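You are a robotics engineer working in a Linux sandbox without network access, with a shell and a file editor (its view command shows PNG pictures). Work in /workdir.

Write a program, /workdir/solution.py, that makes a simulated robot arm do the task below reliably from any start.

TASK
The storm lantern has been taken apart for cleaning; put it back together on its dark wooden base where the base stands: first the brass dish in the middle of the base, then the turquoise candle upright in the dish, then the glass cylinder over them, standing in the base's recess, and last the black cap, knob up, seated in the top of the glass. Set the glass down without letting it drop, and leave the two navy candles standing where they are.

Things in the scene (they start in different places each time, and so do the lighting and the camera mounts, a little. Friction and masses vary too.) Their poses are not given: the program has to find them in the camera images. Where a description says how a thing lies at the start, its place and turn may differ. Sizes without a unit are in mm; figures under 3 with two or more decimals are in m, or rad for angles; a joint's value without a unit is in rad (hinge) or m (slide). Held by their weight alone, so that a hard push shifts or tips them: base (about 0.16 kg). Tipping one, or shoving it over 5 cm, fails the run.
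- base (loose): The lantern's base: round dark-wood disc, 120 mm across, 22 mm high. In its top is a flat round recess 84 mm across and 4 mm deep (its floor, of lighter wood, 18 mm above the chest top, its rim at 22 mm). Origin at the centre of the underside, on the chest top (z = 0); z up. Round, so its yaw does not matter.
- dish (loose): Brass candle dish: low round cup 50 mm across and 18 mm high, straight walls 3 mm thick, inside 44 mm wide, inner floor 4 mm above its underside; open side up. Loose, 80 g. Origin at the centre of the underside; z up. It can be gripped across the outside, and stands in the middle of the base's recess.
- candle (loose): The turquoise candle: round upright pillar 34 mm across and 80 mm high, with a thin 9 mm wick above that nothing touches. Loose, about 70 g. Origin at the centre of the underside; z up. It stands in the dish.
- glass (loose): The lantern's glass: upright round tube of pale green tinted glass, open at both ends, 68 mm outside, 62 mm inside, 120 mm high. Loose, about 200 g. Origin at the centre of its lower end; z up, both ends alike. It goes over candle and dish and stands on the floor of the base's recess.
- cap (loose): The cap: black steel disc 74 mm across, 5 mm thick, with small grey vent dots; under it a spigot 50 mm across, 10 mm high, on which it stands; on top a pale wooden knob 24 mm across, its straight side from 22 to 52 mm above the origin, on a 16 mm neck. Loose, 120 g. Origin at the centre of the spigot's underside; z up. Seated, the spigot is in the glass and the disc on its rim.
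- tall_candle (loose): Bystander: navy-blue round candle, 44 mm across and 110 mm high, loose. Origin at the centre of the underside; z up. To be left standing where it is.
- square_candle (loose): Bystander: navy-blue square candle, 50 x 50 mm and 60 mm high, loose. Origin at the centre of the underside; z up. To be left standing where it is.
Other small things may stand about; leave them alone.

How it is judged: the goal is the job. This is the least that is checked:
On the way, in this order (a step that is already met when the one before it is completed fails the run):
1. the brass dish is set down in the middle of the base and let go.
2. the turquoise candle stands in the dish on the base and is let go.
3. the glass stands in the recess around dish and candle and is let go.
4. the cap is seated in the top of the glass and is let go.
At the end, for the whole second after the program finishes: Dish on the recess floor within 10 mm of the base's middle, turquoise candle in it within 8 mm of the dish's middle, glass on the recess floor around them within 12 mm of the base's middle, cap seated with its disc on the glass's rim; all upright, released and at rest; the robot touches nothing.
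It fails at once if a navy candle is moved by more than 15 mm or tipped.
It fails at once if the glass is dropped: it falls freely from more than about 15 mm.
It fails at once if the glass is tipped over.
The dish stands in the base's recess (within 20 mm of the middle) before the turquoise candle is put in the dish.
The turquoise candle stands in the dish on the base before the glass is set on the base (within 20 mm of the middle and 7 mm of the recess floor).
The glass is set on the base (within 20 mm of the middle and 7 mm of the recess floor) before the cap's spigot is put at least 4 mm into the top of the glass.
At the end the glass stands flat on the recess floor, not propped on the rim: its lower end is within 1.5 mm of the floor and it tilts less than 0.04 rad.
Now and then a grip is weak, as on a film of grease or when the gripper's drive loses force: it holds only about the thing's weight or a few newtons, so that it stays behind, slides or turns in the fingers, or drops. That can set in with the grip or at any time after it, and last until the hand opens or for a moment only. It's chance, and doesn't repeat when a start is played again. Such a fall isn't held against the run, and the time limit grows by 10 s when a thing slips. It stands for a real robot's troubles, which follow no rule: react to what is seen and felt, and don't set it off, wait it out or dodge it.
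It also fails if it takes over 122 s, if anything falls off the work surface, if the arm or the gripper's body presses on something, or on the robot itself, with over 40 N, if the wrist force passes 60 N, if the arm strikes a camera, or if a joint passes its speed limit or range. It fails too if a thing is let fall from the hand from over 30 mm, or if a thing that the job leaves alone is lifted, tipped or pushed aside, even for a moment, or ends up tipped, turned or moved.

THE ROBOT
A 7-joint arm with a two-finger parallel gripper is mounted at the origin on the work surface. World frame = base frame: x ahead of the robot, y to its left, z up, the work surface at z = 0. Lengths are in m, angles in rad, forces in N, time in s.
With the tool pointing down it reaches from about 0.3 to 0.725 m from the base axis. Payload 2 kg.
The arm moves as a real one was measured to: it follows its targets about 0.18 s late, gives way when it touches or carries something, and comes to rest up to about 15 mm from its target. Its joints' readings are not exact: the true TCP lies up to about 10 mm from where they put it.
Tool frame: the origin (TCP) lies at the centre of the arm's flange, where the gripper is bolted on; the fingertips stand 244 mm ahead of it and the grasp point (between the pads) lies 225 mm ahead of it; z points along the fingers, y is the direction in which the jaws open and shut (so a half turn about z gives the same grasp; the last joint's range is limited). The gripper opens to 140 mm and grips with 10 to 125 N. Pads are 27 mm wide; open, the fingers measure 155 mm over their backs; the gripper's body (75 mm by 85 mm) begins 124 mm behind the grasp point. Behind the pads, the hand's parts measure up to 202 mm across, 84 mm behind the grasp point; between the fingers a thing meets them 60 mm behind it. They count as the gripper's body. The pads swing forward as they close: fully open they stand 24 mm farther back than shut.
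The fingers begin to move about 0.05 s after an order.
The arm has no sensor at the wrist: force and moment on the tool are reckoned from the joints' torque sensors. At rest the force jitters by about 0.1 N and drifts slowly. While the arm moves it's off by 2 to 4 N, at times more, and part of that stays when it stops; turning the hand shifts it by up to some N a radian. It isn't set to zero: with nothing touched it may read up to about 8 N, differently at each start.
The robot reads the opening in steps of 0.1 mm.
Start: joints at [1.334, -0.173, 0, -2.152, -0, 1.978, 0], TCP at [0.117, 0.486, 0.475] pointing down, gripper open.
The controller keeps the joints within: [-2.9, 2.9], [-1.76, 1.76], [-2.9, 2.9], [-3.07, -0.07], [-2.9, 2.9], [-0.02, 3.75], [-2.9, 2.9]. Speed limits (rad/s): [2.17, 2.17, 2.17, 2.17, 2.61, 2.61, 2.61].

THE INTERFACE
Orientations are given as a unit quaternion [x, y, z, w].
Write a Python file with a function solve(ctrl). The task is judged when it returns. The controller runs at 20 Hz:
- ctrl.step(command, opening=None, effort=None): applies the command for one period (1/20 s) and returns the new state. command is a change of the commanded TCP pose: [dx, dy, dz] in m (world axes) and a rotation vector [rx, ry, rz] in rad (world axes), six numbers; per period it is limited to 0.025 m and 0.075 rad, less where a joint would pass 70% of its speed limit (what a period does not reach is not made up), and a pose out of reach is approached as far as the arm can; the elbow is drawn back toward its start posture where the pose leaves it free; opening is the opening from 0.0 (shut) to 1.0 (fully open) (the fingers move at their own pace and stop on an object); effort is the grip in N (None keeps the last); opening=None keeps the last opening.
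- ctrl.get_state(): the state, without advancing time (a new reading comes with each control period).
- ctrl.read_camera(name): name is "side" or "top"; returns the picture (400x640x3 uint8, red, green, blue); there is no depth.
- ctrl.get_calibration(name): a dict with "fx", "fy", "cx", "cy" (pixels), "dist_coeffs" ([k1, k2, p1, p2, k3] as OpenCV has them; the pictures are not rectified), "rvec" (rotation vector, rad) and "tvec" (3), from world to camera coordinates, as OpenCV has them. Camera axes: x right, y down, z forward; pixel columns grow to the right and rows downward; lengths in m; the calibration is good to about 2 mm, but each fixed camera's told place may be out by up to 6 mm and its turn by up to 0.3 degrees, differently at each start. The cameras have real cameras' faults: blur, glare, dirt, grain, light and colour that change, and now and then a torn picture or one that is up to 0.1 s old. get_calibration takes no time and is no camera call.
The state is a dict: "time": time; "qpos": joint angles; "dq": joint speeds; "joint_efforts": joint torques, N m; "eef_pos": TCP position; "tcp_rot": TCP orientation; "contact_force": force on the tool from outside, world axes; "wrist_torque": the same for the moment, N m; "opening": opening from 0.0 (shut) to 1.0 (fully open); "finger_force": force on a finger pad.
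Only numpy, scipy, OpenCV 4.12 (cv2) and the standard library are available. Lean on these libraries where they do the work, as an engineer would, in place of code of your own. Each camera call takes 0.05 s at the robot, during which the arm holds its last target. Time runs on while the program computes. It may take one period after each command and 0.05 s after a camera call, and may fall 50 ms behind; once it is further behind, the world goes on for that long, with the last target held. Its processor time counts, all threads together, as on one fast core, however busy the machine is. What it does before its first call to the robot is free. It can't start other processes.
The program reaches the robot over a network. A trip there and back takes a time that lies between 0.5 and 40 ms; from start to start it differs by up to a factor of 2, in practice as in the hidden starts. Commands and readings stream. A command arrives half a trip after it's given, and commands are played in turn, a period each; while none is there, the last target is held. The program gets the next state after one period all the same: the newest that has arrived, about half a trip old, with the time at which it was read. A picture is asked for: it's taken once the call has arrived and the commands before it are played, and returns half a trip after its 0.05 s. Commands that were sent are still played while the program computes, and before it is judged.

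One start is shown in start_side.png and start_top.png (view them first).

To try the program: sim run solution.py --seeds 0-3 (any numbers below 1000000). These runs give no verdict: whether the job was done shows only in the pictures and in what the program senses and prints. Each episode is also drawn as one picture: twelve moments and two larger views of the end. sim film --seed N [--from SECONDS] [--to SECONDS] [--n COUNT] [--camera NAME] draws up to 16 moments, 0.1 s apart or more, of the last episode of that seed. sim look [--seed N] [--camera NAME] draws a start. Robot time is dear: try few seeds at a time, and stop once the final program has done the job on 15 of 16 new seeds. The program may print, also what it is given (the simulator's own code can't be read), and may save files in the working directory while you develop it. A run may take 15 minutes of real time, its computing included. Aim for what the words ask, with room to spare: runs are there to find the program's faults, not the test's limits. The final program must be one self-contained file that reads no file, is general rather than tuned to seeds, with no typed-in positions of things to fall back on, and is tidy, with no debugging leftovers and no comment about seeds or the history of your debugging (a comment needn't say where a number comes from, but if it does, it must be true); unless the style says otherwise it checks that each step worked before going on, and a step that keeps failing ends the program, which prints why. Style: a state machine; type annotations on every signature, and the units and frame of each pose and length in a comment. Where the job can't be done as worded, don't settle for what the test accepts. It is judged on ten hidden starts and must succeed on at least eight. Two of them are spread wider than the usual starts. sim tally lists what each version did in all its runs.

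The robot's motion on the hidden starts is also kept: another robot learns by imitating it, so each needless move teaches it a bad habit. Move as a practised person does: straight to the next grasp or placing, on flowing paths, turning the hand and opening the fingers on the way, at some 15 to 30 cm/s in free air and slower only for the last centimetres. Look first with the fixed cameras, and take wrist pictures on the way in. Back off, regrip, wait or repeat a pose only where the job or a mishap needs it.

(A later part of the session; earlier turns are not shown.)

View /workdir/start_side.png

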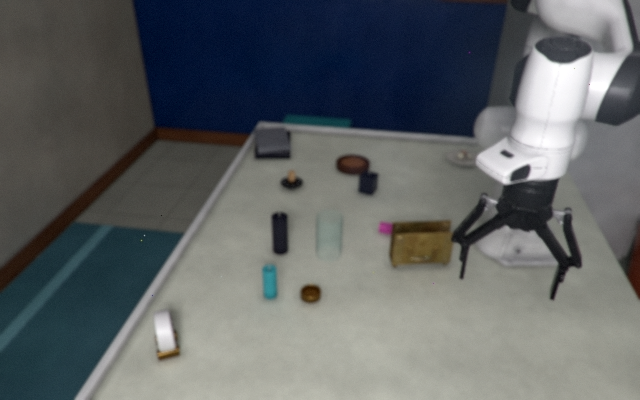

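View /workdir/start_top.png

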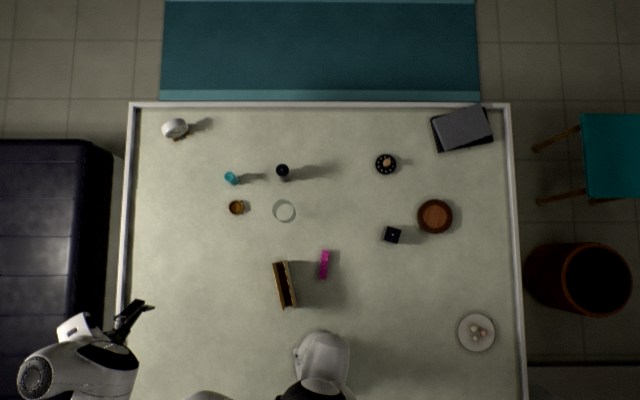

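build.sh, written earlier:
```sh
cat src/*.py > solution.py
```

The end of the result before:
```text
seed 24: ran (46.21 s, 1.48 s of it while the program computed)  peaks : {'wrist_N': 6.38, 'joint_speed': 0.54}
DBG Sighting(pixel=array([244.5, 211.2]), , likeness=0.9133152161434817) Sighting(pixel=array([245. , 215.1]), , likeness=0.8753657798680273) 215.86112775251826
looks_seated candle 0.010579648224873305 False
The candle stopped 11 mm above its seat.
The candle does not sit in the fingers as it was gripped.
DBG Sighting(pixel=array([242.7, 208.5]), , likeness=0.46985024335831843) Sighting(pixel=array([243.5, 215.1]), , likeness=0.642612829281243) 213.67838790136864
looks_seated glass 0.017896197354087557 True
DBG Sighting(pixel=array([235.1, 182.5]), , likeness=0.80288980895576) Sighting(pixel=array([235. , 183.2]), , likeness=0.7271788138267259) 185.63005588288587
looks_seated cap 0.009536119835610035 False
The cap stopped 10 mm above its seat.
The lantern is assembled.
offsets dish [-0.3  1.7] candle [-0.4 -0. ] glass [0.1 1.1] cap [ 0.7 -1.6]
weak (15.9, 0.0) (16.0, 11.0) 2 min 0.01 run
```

```bash
cd /workdir; sed -i "/print('DBG'/d" src/e_job.py; sh build.sh; grep -nE 'DBG|seed|pickle|open\(' solution.py; sim run solution.py --seeds 1000-1007 > f1.txt; sed 's/(forces smoothed.*limit)//' f1.txt
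```

```text
seed 1000: ran (40.28 s, 1.5 s of it while the program computed)
  peaks : {'wrist_N': 7.67, 'joint_speed': 0.33}
  printed:
    The lantern is assembled.
seed 1001: ran (42.85 s, 2.38 s of it while the program computed)
  peaks : {'wrist_N': 4.82, 'joint_speed': 0.46}
  printed:
    The lantern is assembled.
seed 1002: ran (42.16 s, 1.97 s of it while the program computed)
  peaks : {'wrist_N': 6.13, 'joint_speed': 0.6}
  printed:
    The lantern is assembled.
seed 1003: ran (48.05 s, 2.37 s of it while the program computed)
  peaks : {'wrist_N': 7.79, 'joint_speed': 0.47}
  printed:
    The lantern is assembled.
seed 1004: ran (45.51 s, 3.07 s of it while the program computed)
  peaks : {'wrist_N': 11.37, 'joint_speed': 0.44}
  printed:
    The lantern is assembled.
seed 1005: ran (41.17 s, 2.38 s of it while the program computed)
  peaks : {'wrist_N': 8.78, 'joint_speed': 0.38}
  printed:
    The lantern is assembled.
seed 1006: ran (41.27 s, 1.73 s of it while the program computed)
  peaks : {'wrist_N': 6.11, 'joint_speed': 0.57}
  printed:
    The lantern is assembled.
seed 1007: ran (40.82 s, 2.3 s of it while the program computed)
  peaks : {'wrist_N': 5.91, 'joint_speed': 0.38}
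  printed:
    The lantern is assembled.
seed 1000 drawn, picture: /workdir/pics/film_104_1000.png
seed 1001 drawn, picture: /workdir/pics/film_104_1001.png
seed 1002 drawn, picture: /workdir/pics/film_104_1002.png
seed 1003 drawn, picture: /workdir/pics/film_104_1003.png
seed 1004 drawn, picture: /workdir/pics/film_104_1004.png
seed 1005 drawn, picture: /workdir/pics/film_104_1005.png
seed 1006 drawn, picture: /workdir/pics/film_104_1006.png
seed 1007 drawn, picture: /workdir/pics/film_104_1007.png
8 run
```

```bash
cd /workdir; sim run solution.py --seeds 1008-1015 > f2.txt; sed 's/(forces smoothed.*limit)//' f2.txt | grep -vE 'drawn|printed'; python3 - <<'E'
import cv2,glob,numpy as np
F=[cv2.imread(sorted(glob.glob(f'pics/film_*_{s}.png'))[-1]) for s in range(1000,1016)]
for k in range(2):
    cv2.imwrite(f'pics/end{k}.png',np.vstack([np.hstack([cv2.resize(f[675+90:675+400,600+140:600+420],None,fx=1.7,fy=1.7,interpolation=cv2.INTER_CUBIC) for f in F[8*k+4*i:8*k+4*i+4]]) for i in range(2)]))
# first moment against last, to see whether anything else moved
cv2.imwrite('pics/end2.png',np.vstack([np.hstack([cv2.resize(np.hstack([f[50:210,60:230],f[500:660,960:1130]]),None,fx=1.4,fy=1.4,interpolation=cv2.INTER_CUBIC) for f in F[4*i:4*i+4]]) for i in range(4)]))
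E
```

View /workdir/pics/end0.png

View /workdir/pics/end1.png

View /workdir/pics/end2.png

```text
seed 1008: ran (40.2 s, 1.6 s of it while the program computed)
  peaks : {'wrist_N': 7.57, 'joint_speed': 0.56}
    The lantern is assembled.
seed 1009: ran (40.2 s, 2.17 s of it while the program computed)
  peaks : {'wrist_N': 5.97, 'joint_speed': 0.56}
    The cap does not sit in the fingers as it was gripped.
    The lantern is assembled.
seed 1010: ran (41.04 s, 1.77 s of it while the program computed)
  peaks : {'wrist_N': 6.54, 'joint_speed': 0.54}
    The lantern is assembled.
seed 1011: ran (47.28 s, 3.46 s of it while the program computed)
  peaks : {'wrist_N': 7.31, 'joint_speed': 0.47}
    The cap slipped out of the fingers.
    The lantern is assembled.
seed 1012: ran (35.58 s, 2.05 s of it while the program computed)
  peaks : {'wrist_N': 6.1, 'joint_speed': 0.44}
    The lantern is assembled.
seed 1013: ran (53.94 s, 2.98 s of it while the program computed)
  peaks : {'wrist_N': 6.14, 'joint_speed': 0.61}
    The dish slipped out of the fingers.
    The lantern is assembled.
seed 1014: ran (42.46 s, 2.12 s of it while the program computed)
  peaks : {'wrist_N': 6.18, 'joint_speed': 0.35}
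    The lantern is assembled.
seed 1015: ran (42.53 s, 1.68 s of it while the program computed)
  peaks : {'wrist_N': 7.31, 'joint_speed': 0.37}
    The lantern is assembled.
8 run
```

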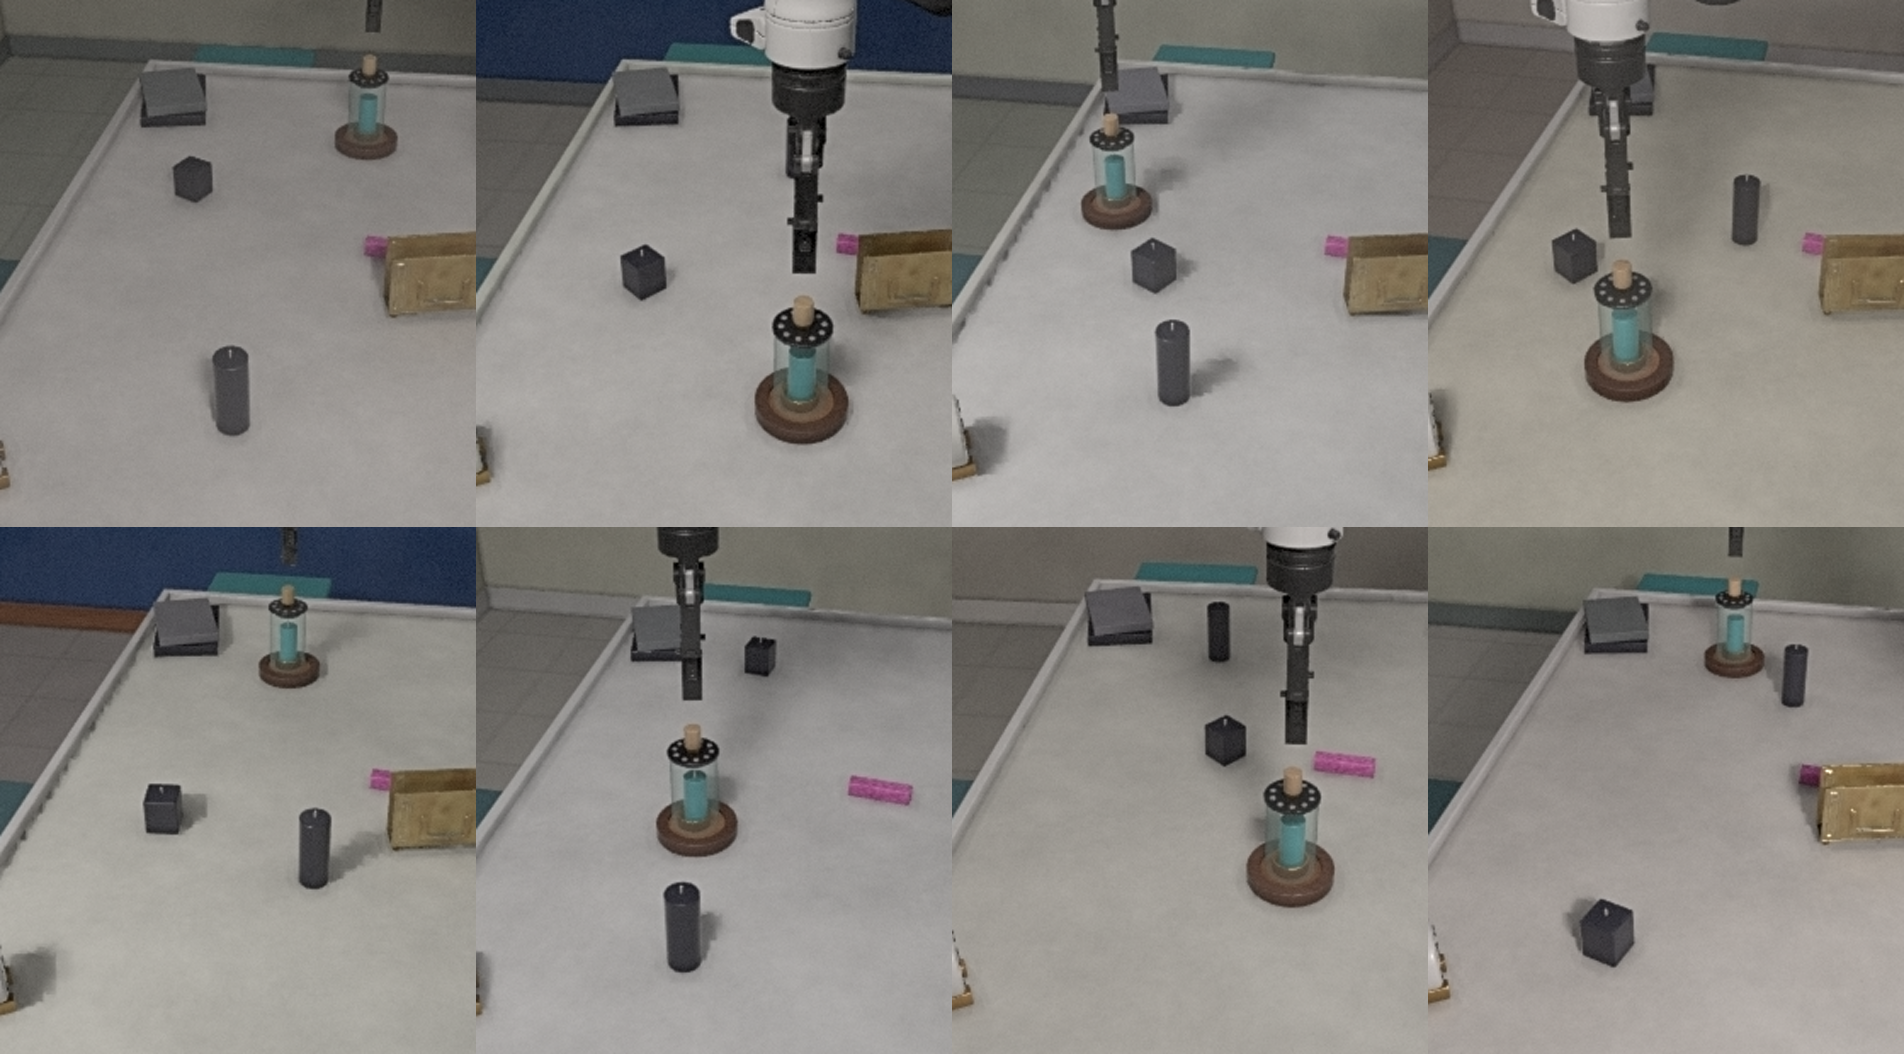

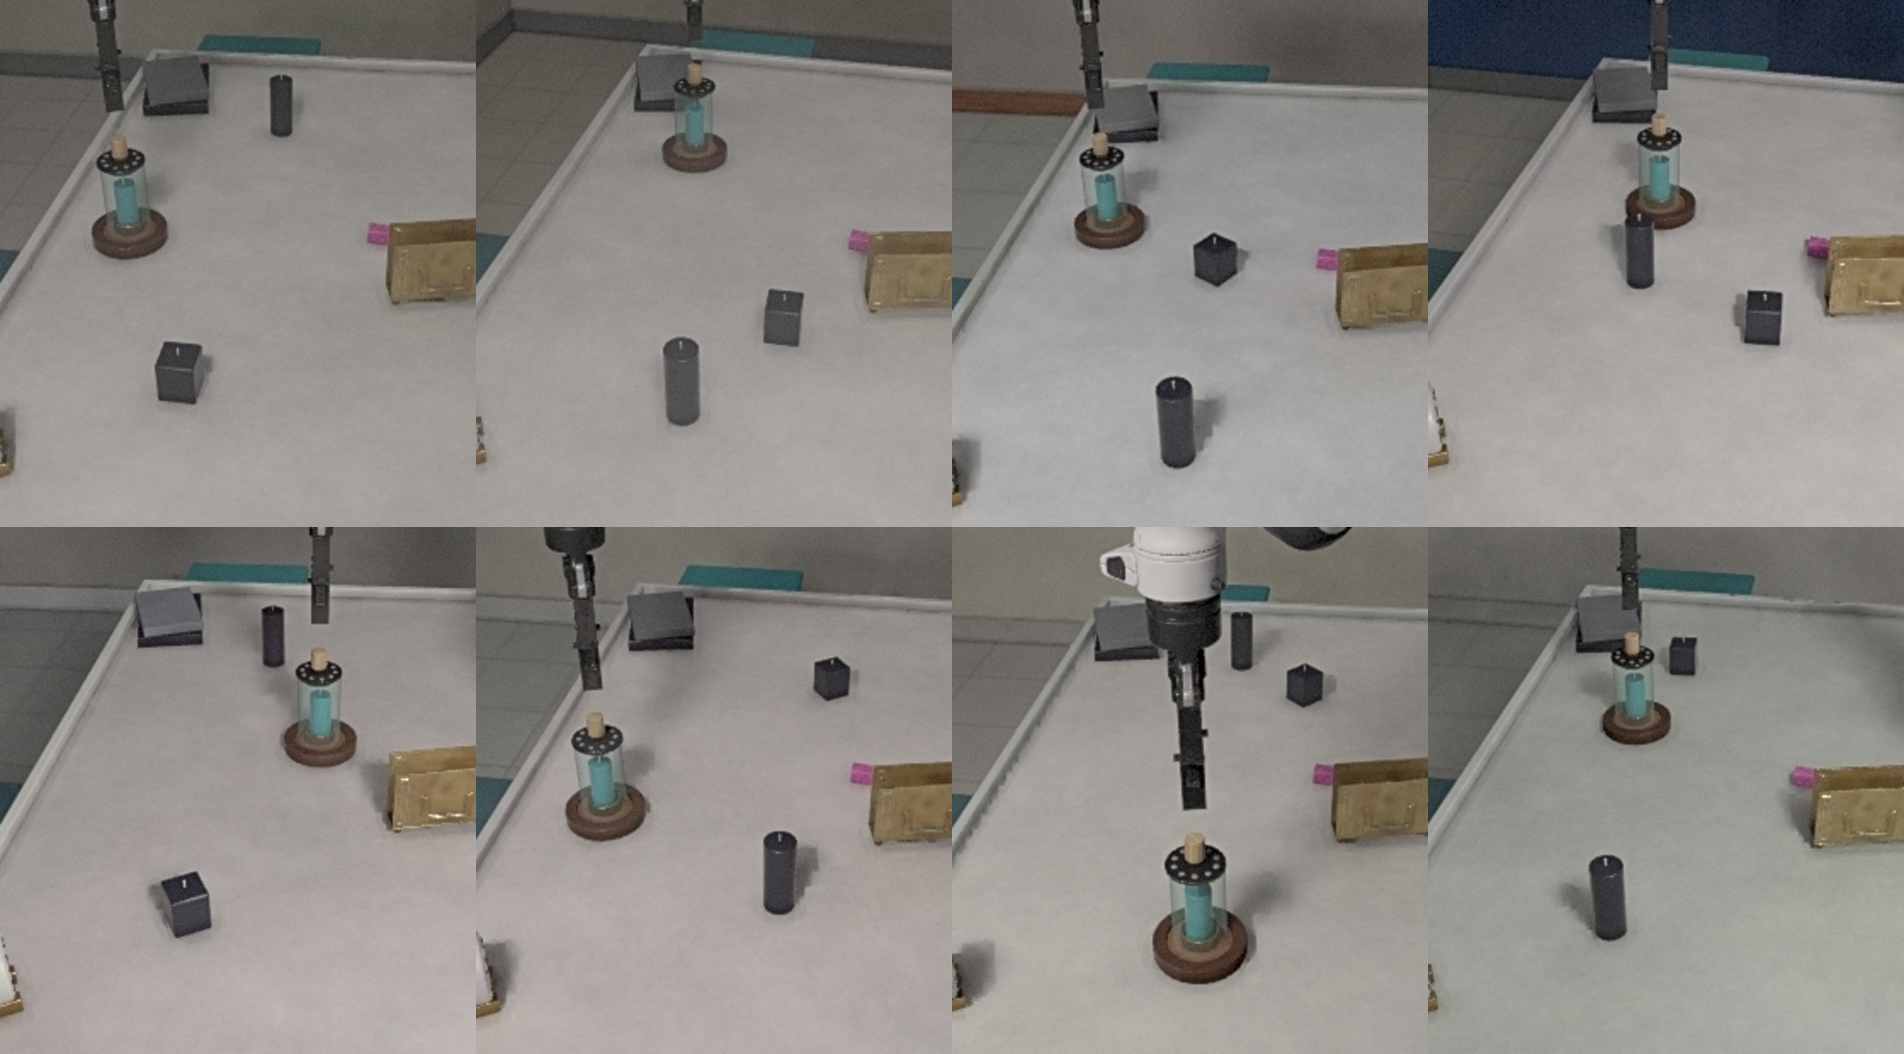

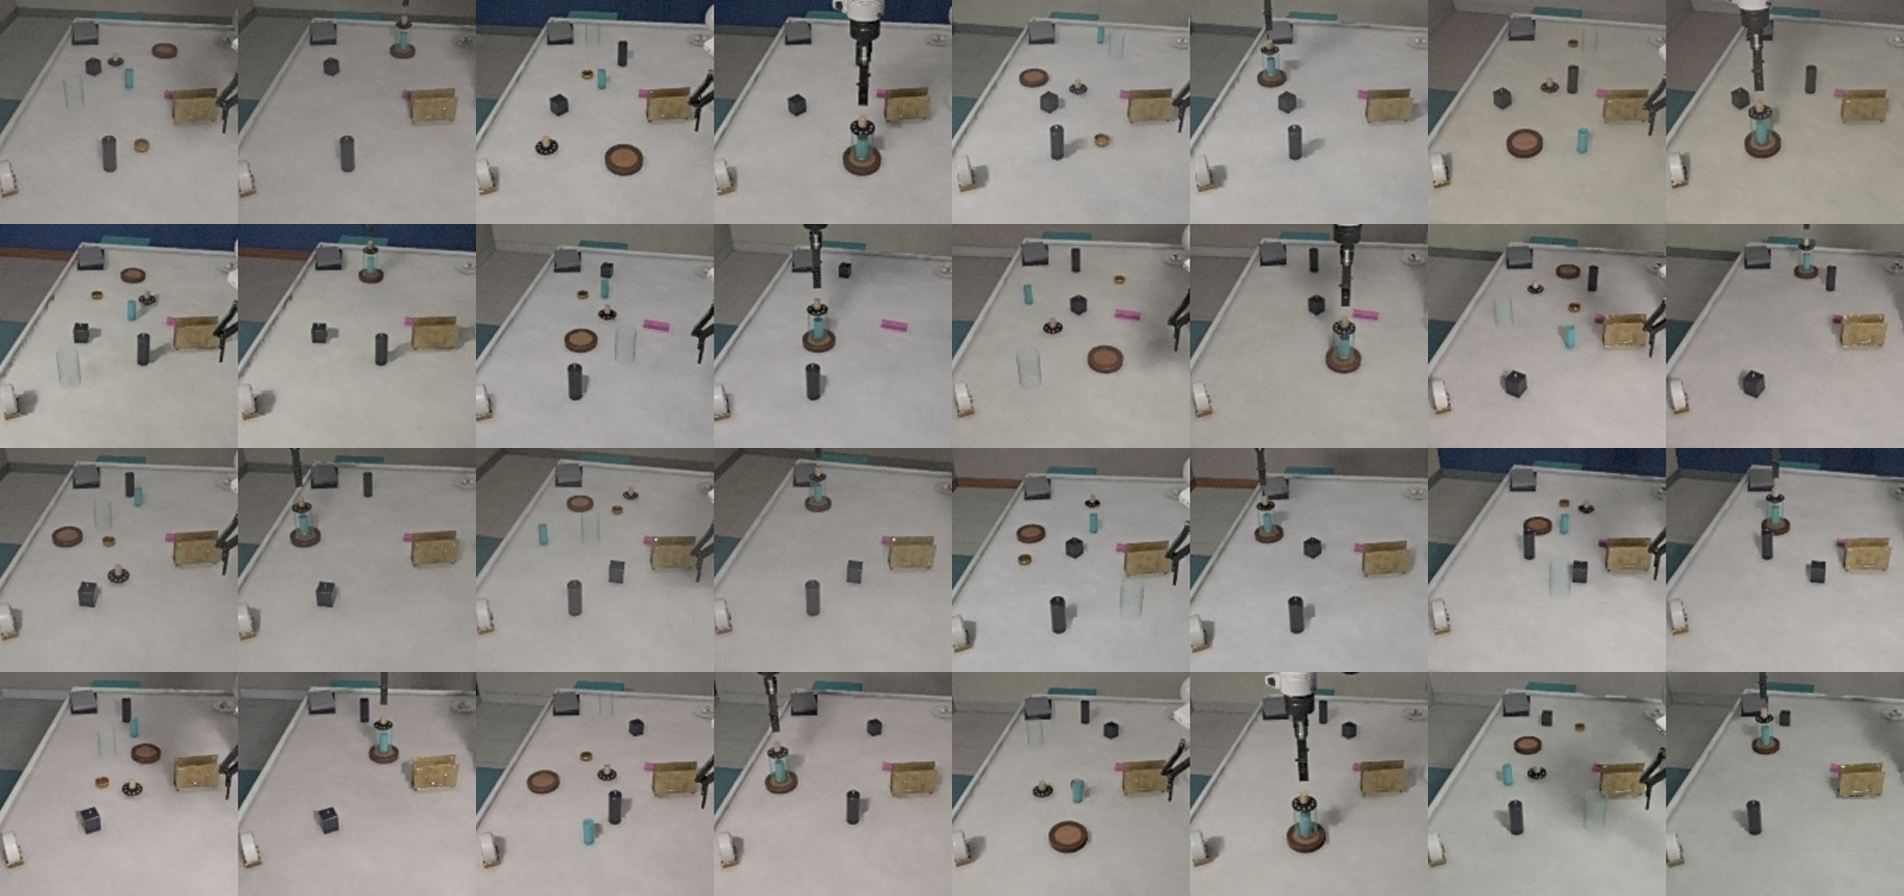

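View /workdir/pics/film_104_1001.png

```bash
cd /workdir && python3 -m py_compile solution.py && wc -l solution.py && grep -n -i -E "seed|open\(|imwrite|debug" solution.py; sim tally | tail -25
```

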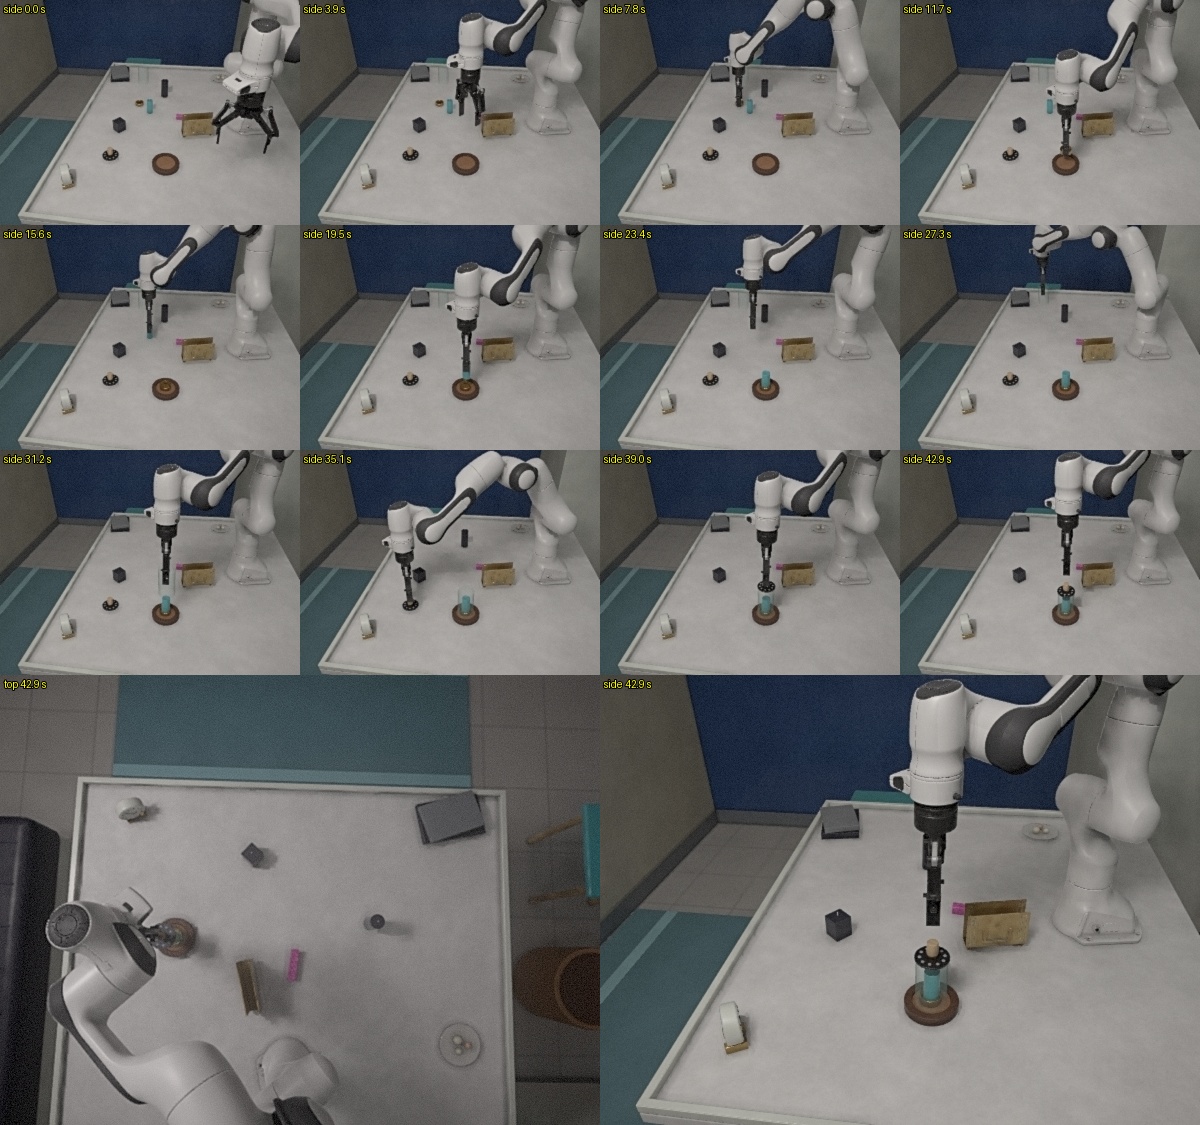

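```text
1300 solution.py
versions 1-9: 78 runs
version 10, dev.py: 6 runs, on seeds 17-22; peak wrist force 9 N, highest fall 0 mm, largest shift of a thing to be left alone 0 mm
version 11, dev.py: 1 runs, on seeds 43; peak wrist force 11 N, highest fall 86 mm, largest shift of a thing to be left alone 0 mm
version 12, dev.py: 2 runs, on seeds 32,50; peak wrist force 6 N, highest fall 0 mm, largest shift of a thing to be left alone 0 mm
version 13, dev.py: 1 runs, on seeds 23; peak wrist force 9 N, highest fall 55 mm, largest shift of a thing to be left alone 0 mm
version 14, dev.py: 1 runs, on seeds 23; peak wrist force 6 N, highest fall 61 mm, largest shift of a thing to be left alone 0 mm
version 15, dev.py: 1 runs, on seeds 10; peak wrist force 6 N, highest fall 0 mm, largest shift of a thing to be left alone 0 mm
version 16, dev.py: 2 runs, on seeds 24-25; peak wrist force 7 N, highest fall 2 mm, largest shift of a thing to be left alone 0 mm
version 17, dev.py: 1 runs, on seeds 24; peak wrist force 6 N, highest fall 0 mm, largest shift of a thing to be left alone 0 mm
version 18, dev.py: 1 runs, on seeds 24; peak wrist force 6 N, highest fall 2 mm, largest shift of a thing to be left alone 0 mm
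version 19, dev.py: 1 runs, on seeds 24; peak wrist force 6 N, highest fall 0 mm, largest shift of a thing to be left alone 0 mm
version 20, dev.py: 1 runs, on seeds 24; peak wrist force 6 N, highest fall 0 mm, largest shift of a thing to be left alone 0 mm
version 21, solution.py as it stands: 16 runs, on seeds 1000-1015; peak wrist force 11 N, highest fall 18 mm, largest shift of a thing to be left alone 0 mm
```

```bash
cd /workdir && ls -t logs | head -8; grep -l "1011" logs/* | head; for f in $(grep -l -E "seed 10(0[0-9]|1[0-5])" logs/* 2>/dev/null); do echo == $f; cut -c1-420 $f | head -90; done; sim tally --help 2>&1 | head
```

```text
24.pkl
25.pkl
10.pkl
23.pkl
32.pkl
50.pkl
43.pkl
22.pkl
logs/14.pkl
logs/5.pkl
logs/9.pkl
usage: sim tally [-h] [program]

positional arguments:
  program

options:
  -h, --help  show this help message and exit
```

```bash
cd /workdir && grep -r -l -E "seed 10(0[0-9]|1[0-5])" /tmp/bash_jobs.*/*/stdout /tmp/*.txt /tmp/*.log *.txt *.log 2>/dev/null | while read f; do echo == $f; cut -c1-500 $f | head -70; done; sim tally solution.py | tail -20
```

```text
== f1.txt
seed 1000: ran (40.28 s, 1.5 s of it while the program computed)
  peaks (forces smoothed over 0.04 s; joint_speed as a share of its limit): {'wrist_N': 7.67, 'joint_speed': 0.33}
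  printed:
    The lantern is assembled.
seed 1001: ran (42.85 s, 2.38 s of it while the program computed)
  peaks (forces smoothed over 0.04 s; joint_speed as a share of its limit): {'wrist_N': 4.82, 'joint_speed': 0.46}
  printed:
    The lantern is assembled.
seed 1002: ran (42.16 s, 1.97 s of it while the program computed)
  peaks (forces smoothed over 0.04 s; joint_speed as a share of its limit): {'wrist_N': 6.13, 'joint_speed': 0.6}
  printed:
    The lantern is assembled.
seed 1003: ran (48.05 s, 2.37 s of it while the program computed)
  peaks (forces smoothed over 0.04 s; joint_speed as a share of its limit): {'wrist_N': 7.79, 'joint_speed': 0.47}
  printed:
    The lantern is assembled.
seed 1004: ran (45.51 s, 3.07 s of it while the program computed)
  peaks (forces smoothed over 0.04 s; joint_speed as a share of its limit): {'wrist_N': 11.37, 'joint_speed': 0.44}
  printed:
    The lantern is assembled.
seed 1005: ran (41.17 s, 2.38 s of it while the program computed)
  peaks (forces smoothed over 0.04 s; joint_speed as a share of its limit): {'wrist_N': 8.78, 'joint_speed': 0.38}
  printed:
    The lantern is assembled.
seed 1006: ran (41.27 s, 1.73 s of it while the program computed)
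  peaks (forces smoothed over 0.04 s; joint_speed as a share of its limit): {'wrist_N': 6.11, 'joint_speed': 0.57}
  printed:
    The lantern is assembled.
seed 1007: ran (40.82 s, 2.3 s of it while the program computed)
  peaks (forces smoothed over 0.04 s; joint_speed as a share of its limit): {'wrist_N': 5.91, 'joint_speed': 0.38}
  printed:
    The lantern is assembled.
seed 1000 drawn, picture: /workdir/pics/film_104_1000.png
seed 1001 drawn, picture: /workdir/pics/film_104_1001.png
seed 1002 drawn, picture: /workdir/pics/film_104_1002.png
seed 1003 drawn, picture: /workdir/pics/film_104_1003.png
seed 1004 drawn, picture: /workdir/pics/film_104_1004.png
seed 1005 drawn, picture: /workdir/pics/film_104_1005.png
seed 1006 drawn, picture: /workdir/pics/film_104_1006.png
seed 1007 drawn, picture: /workdir/pics/film_104_1007.png
8 run
== f2.txt
seed 1008: ran (40.2 s, 1.6 s of it while the program computed)
  peaks (forces smoothed over 0.04 s; joint_speed as a share of its limit): {'wrist_N': 7.57, 'joint_speed': 0.56}
  printed:
    The lantern is assembled.
seed 1009: ran (40.2 s, 2.17 s of it while the program computed)
  peaks (forces smoothed over 0.04 s; joint_speed as a share of its limit): {'wrist_N': 5.97, 'joint_speed': 0.56}
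  printed:
    The cap does not sit in the fingers as it was gripped.
    The lantern is assembled.
seed 1010: ran (41.04 s, 1.77 s of it while the program computed)
  peaks (forces smoothed over 0.04 s; joint_speed as a share of its limit): {'wrist_N': 6.54, 'joint_speed': 0.54}
  printed:
    The lantern is assembled.
seed 1011: ran (47.28 s, 3.46 s of it while the program computed)
  peaks (forces smoothed over 0.04 s; joint_speed as a share of its limit): {'wrist_N': 7.31, 'joint_speed': 0.47}
  printed:
    The cap slipped out of the fingers.
    The lantern is assembled.
seed 1012: ran (35.58 s, 2.05 s of it while the program computed)
  peaks (forces smoothed over 0.04 s; joint_speed as a share of its limit): {'wrist_N': 6.1, 'joint_speed': 0.44}
  printed:
    The lantern is assembled.
seed 1013: ran (53.94 s, 2.98 s of it while the program computed)
  peaks (forces smoothed over 0.04 s; joint_speed as a share of its limit): {'wrist_N': 6.14, 'joint_speed': 0.61}
  printed:
    The dish slipped out of the fingers.
    The lantern is assembled.
seed 1014: ran (42.46 s, 2.12 s of it while the program computed)
  peaks (forces smoothed over 0.04 s; joint_speed as a share of its limit): {'wrist_N': 6.18, 'joint_speed': 0.35}
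  printed:
    The lantern is assembled.
seed 1015: ran (42.53 s, 1.68 s of it while the program computed)
  peaks (forces smoothed over 0.04 s; joint_speed as a share of its limit): {'wrist_N': 7.31, 'joint_speed': 0.37}
  printed:
    The lantern is assembled.
seed 1008 drawn, picture: /workdir/pics/film_112_1008.png
seed 1009 drawn, picture: /workdir/pics/film_112_1009.png
seed 1010 drawn, picture: /workdir/pics/film_112_1010.png
seed 1011 drawn, picture: /workdir/pics/film_112_1011.png
seed 1012 drawn, picture: /workdir/pics/film_112_1012.png
seed 1013 drawn, picture: /workdir/pics/film_112_1013.png
seed 1014 drawn, picture: /workdir/pics/film_112_1014.png
seed 1015 drawn, picture: /workdir/pics/film_112_1015.png
8 run
versions 1-9: 78 runs
version 10, dev.py: 6 runs, on seeds 17-22; peak wrist force 9 N, highest fall 0 mm, largest shift of a thing to be left alone 0 mm
version 11, dev.py: 1 runs, on seeds 43; peak wrist force 11 N, highest fall 86 mm, largest shift of a thing to be left alone 0 mm
version 12, dev.py: 2 runs, on seeds 32,50; peak wrist force 6 N, highest fall 0 mm, largest shift of a thing to be left alone 0 mm
version 13, dev.py: 1 runs, on seeds 23; peak wrist force 9 N, highest fall 55 mm, largest shift of a thing to be left alone 0 mm
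version 14, dev.py: 1 runs, on seeds 23; peak wrist force 6 N, highest fall 61 mm, largest shift of a thing to be left alone 0 mm
version 15, dev.py: 1 runs, on seeds 10; peak wrist force 6 N, highest fall 0 mm, largest shift of a thing to be left alone 0 mm
version 16, dev.py: 2 runs, on seeds 24-25; peak wrist force 7 N, highest fall 2 mm, largest shift of a thing to be left alone 0 mm
version 17, dev.py: 1 runs, on seeds 24; peak wrist force 6 N, highest fall 0 mm, largest shift of a thing to be left alone 0 mm
version 18, dev.py: 1 runs, on seeds 24; peak wrist force 6 N, highest fall 2 mm, largest shift of a thing to be left alone 0 mm
version 19, dev.py: 1 runs, on seeds 24; peak wrist force 6 N, highest fall 0 mm, largest shift of a thing to be left alone 0 mm
version 20, dev.py: 1 runs, on seeds 24; peak wrist force 6 N, highest fall 0 mm, largest shift of a thing to be left alone 0 mm
version 21, solution.py as it stands: 16 runs, on seeds 1000-1015; peak wrist force 11 N, highest fall 18 mm, largest shift of a thing to be left alone 0 mm
```

```bash
cd /workdir && sim film --seed 1013 --from 6.5 --to 12.5 --n 16 --camera side; sim film --seed 1011 --from 32 --to 39.5 --n 16 --camera side
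```

```text
picture: /workdir/pics/part_2_1013.png
picture: /workdir/pics/part_3_1011.png
```

View /workdir/pics/part_2_1013.png

View /workdir/pics/part_3_1011.png

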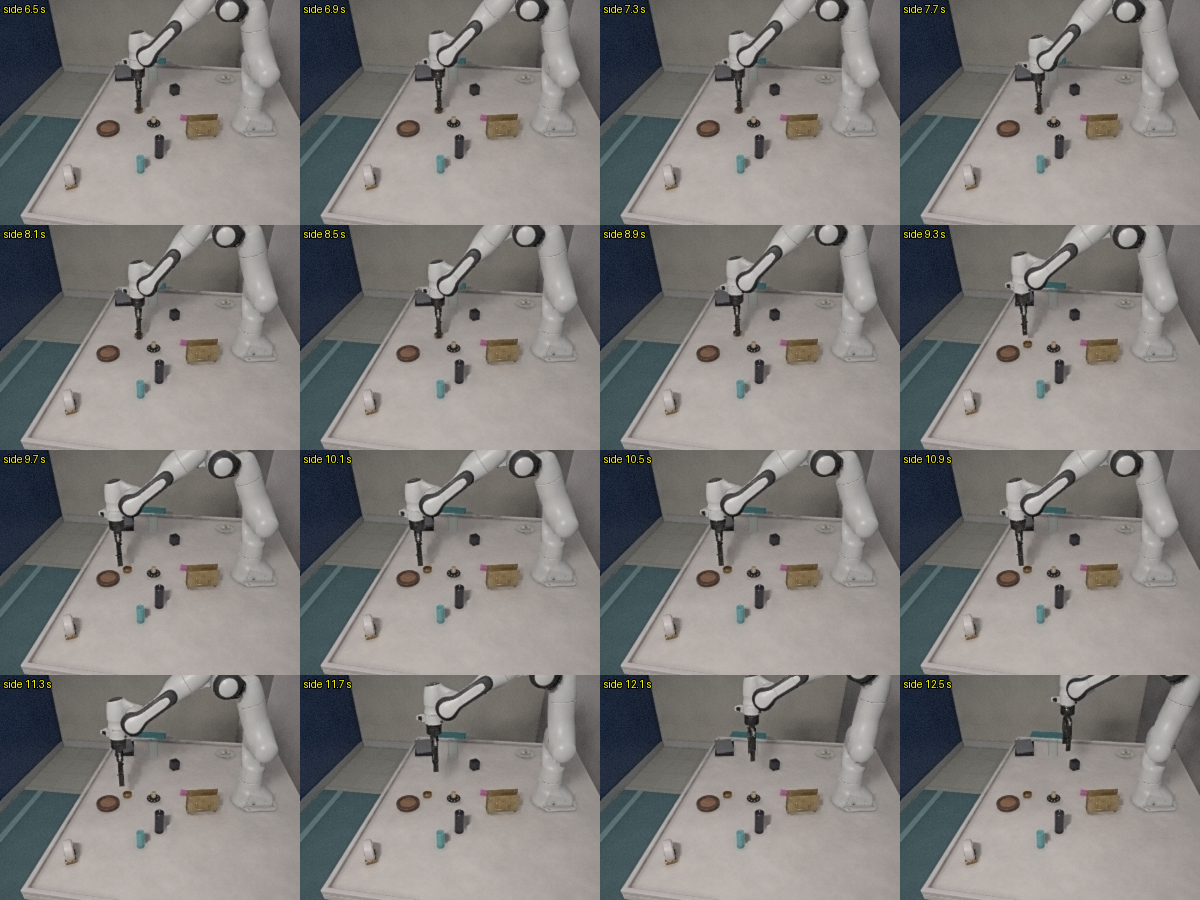

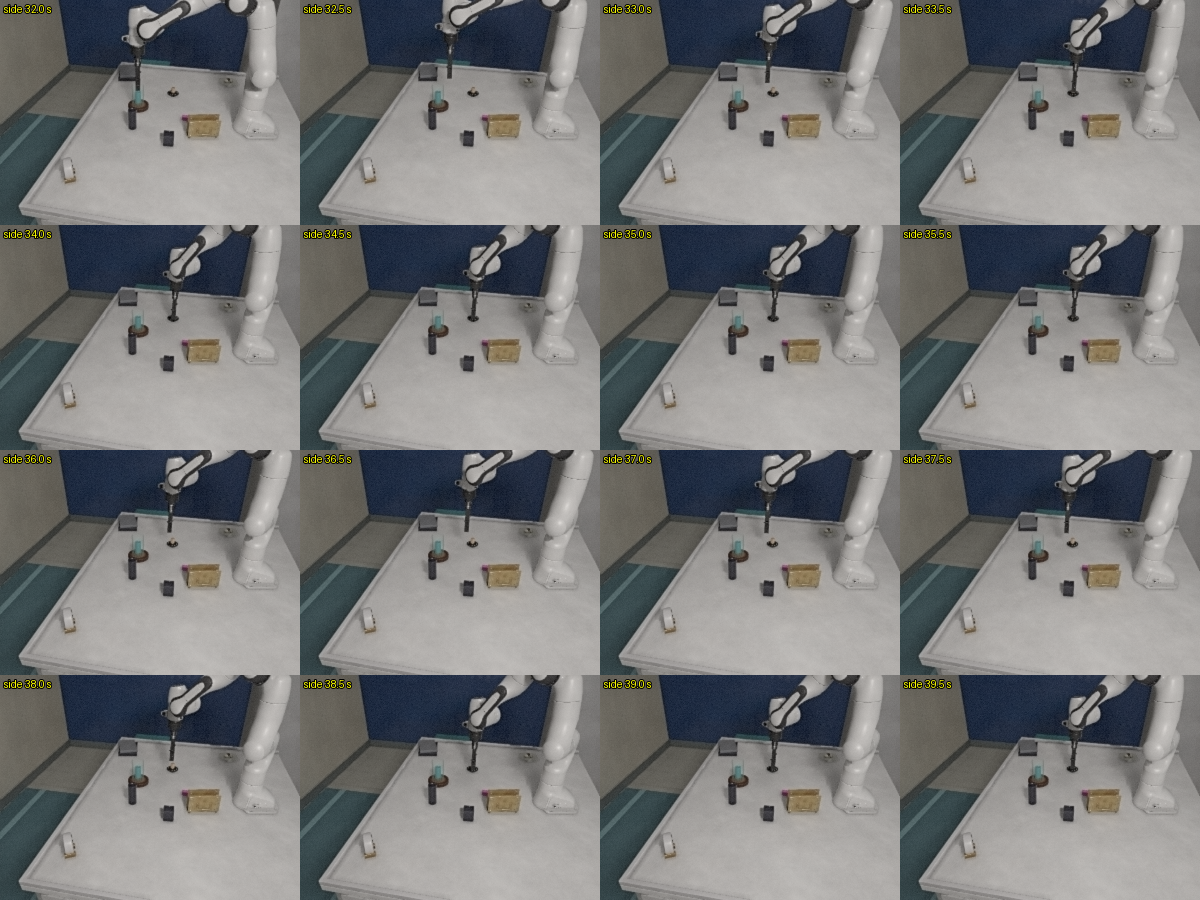

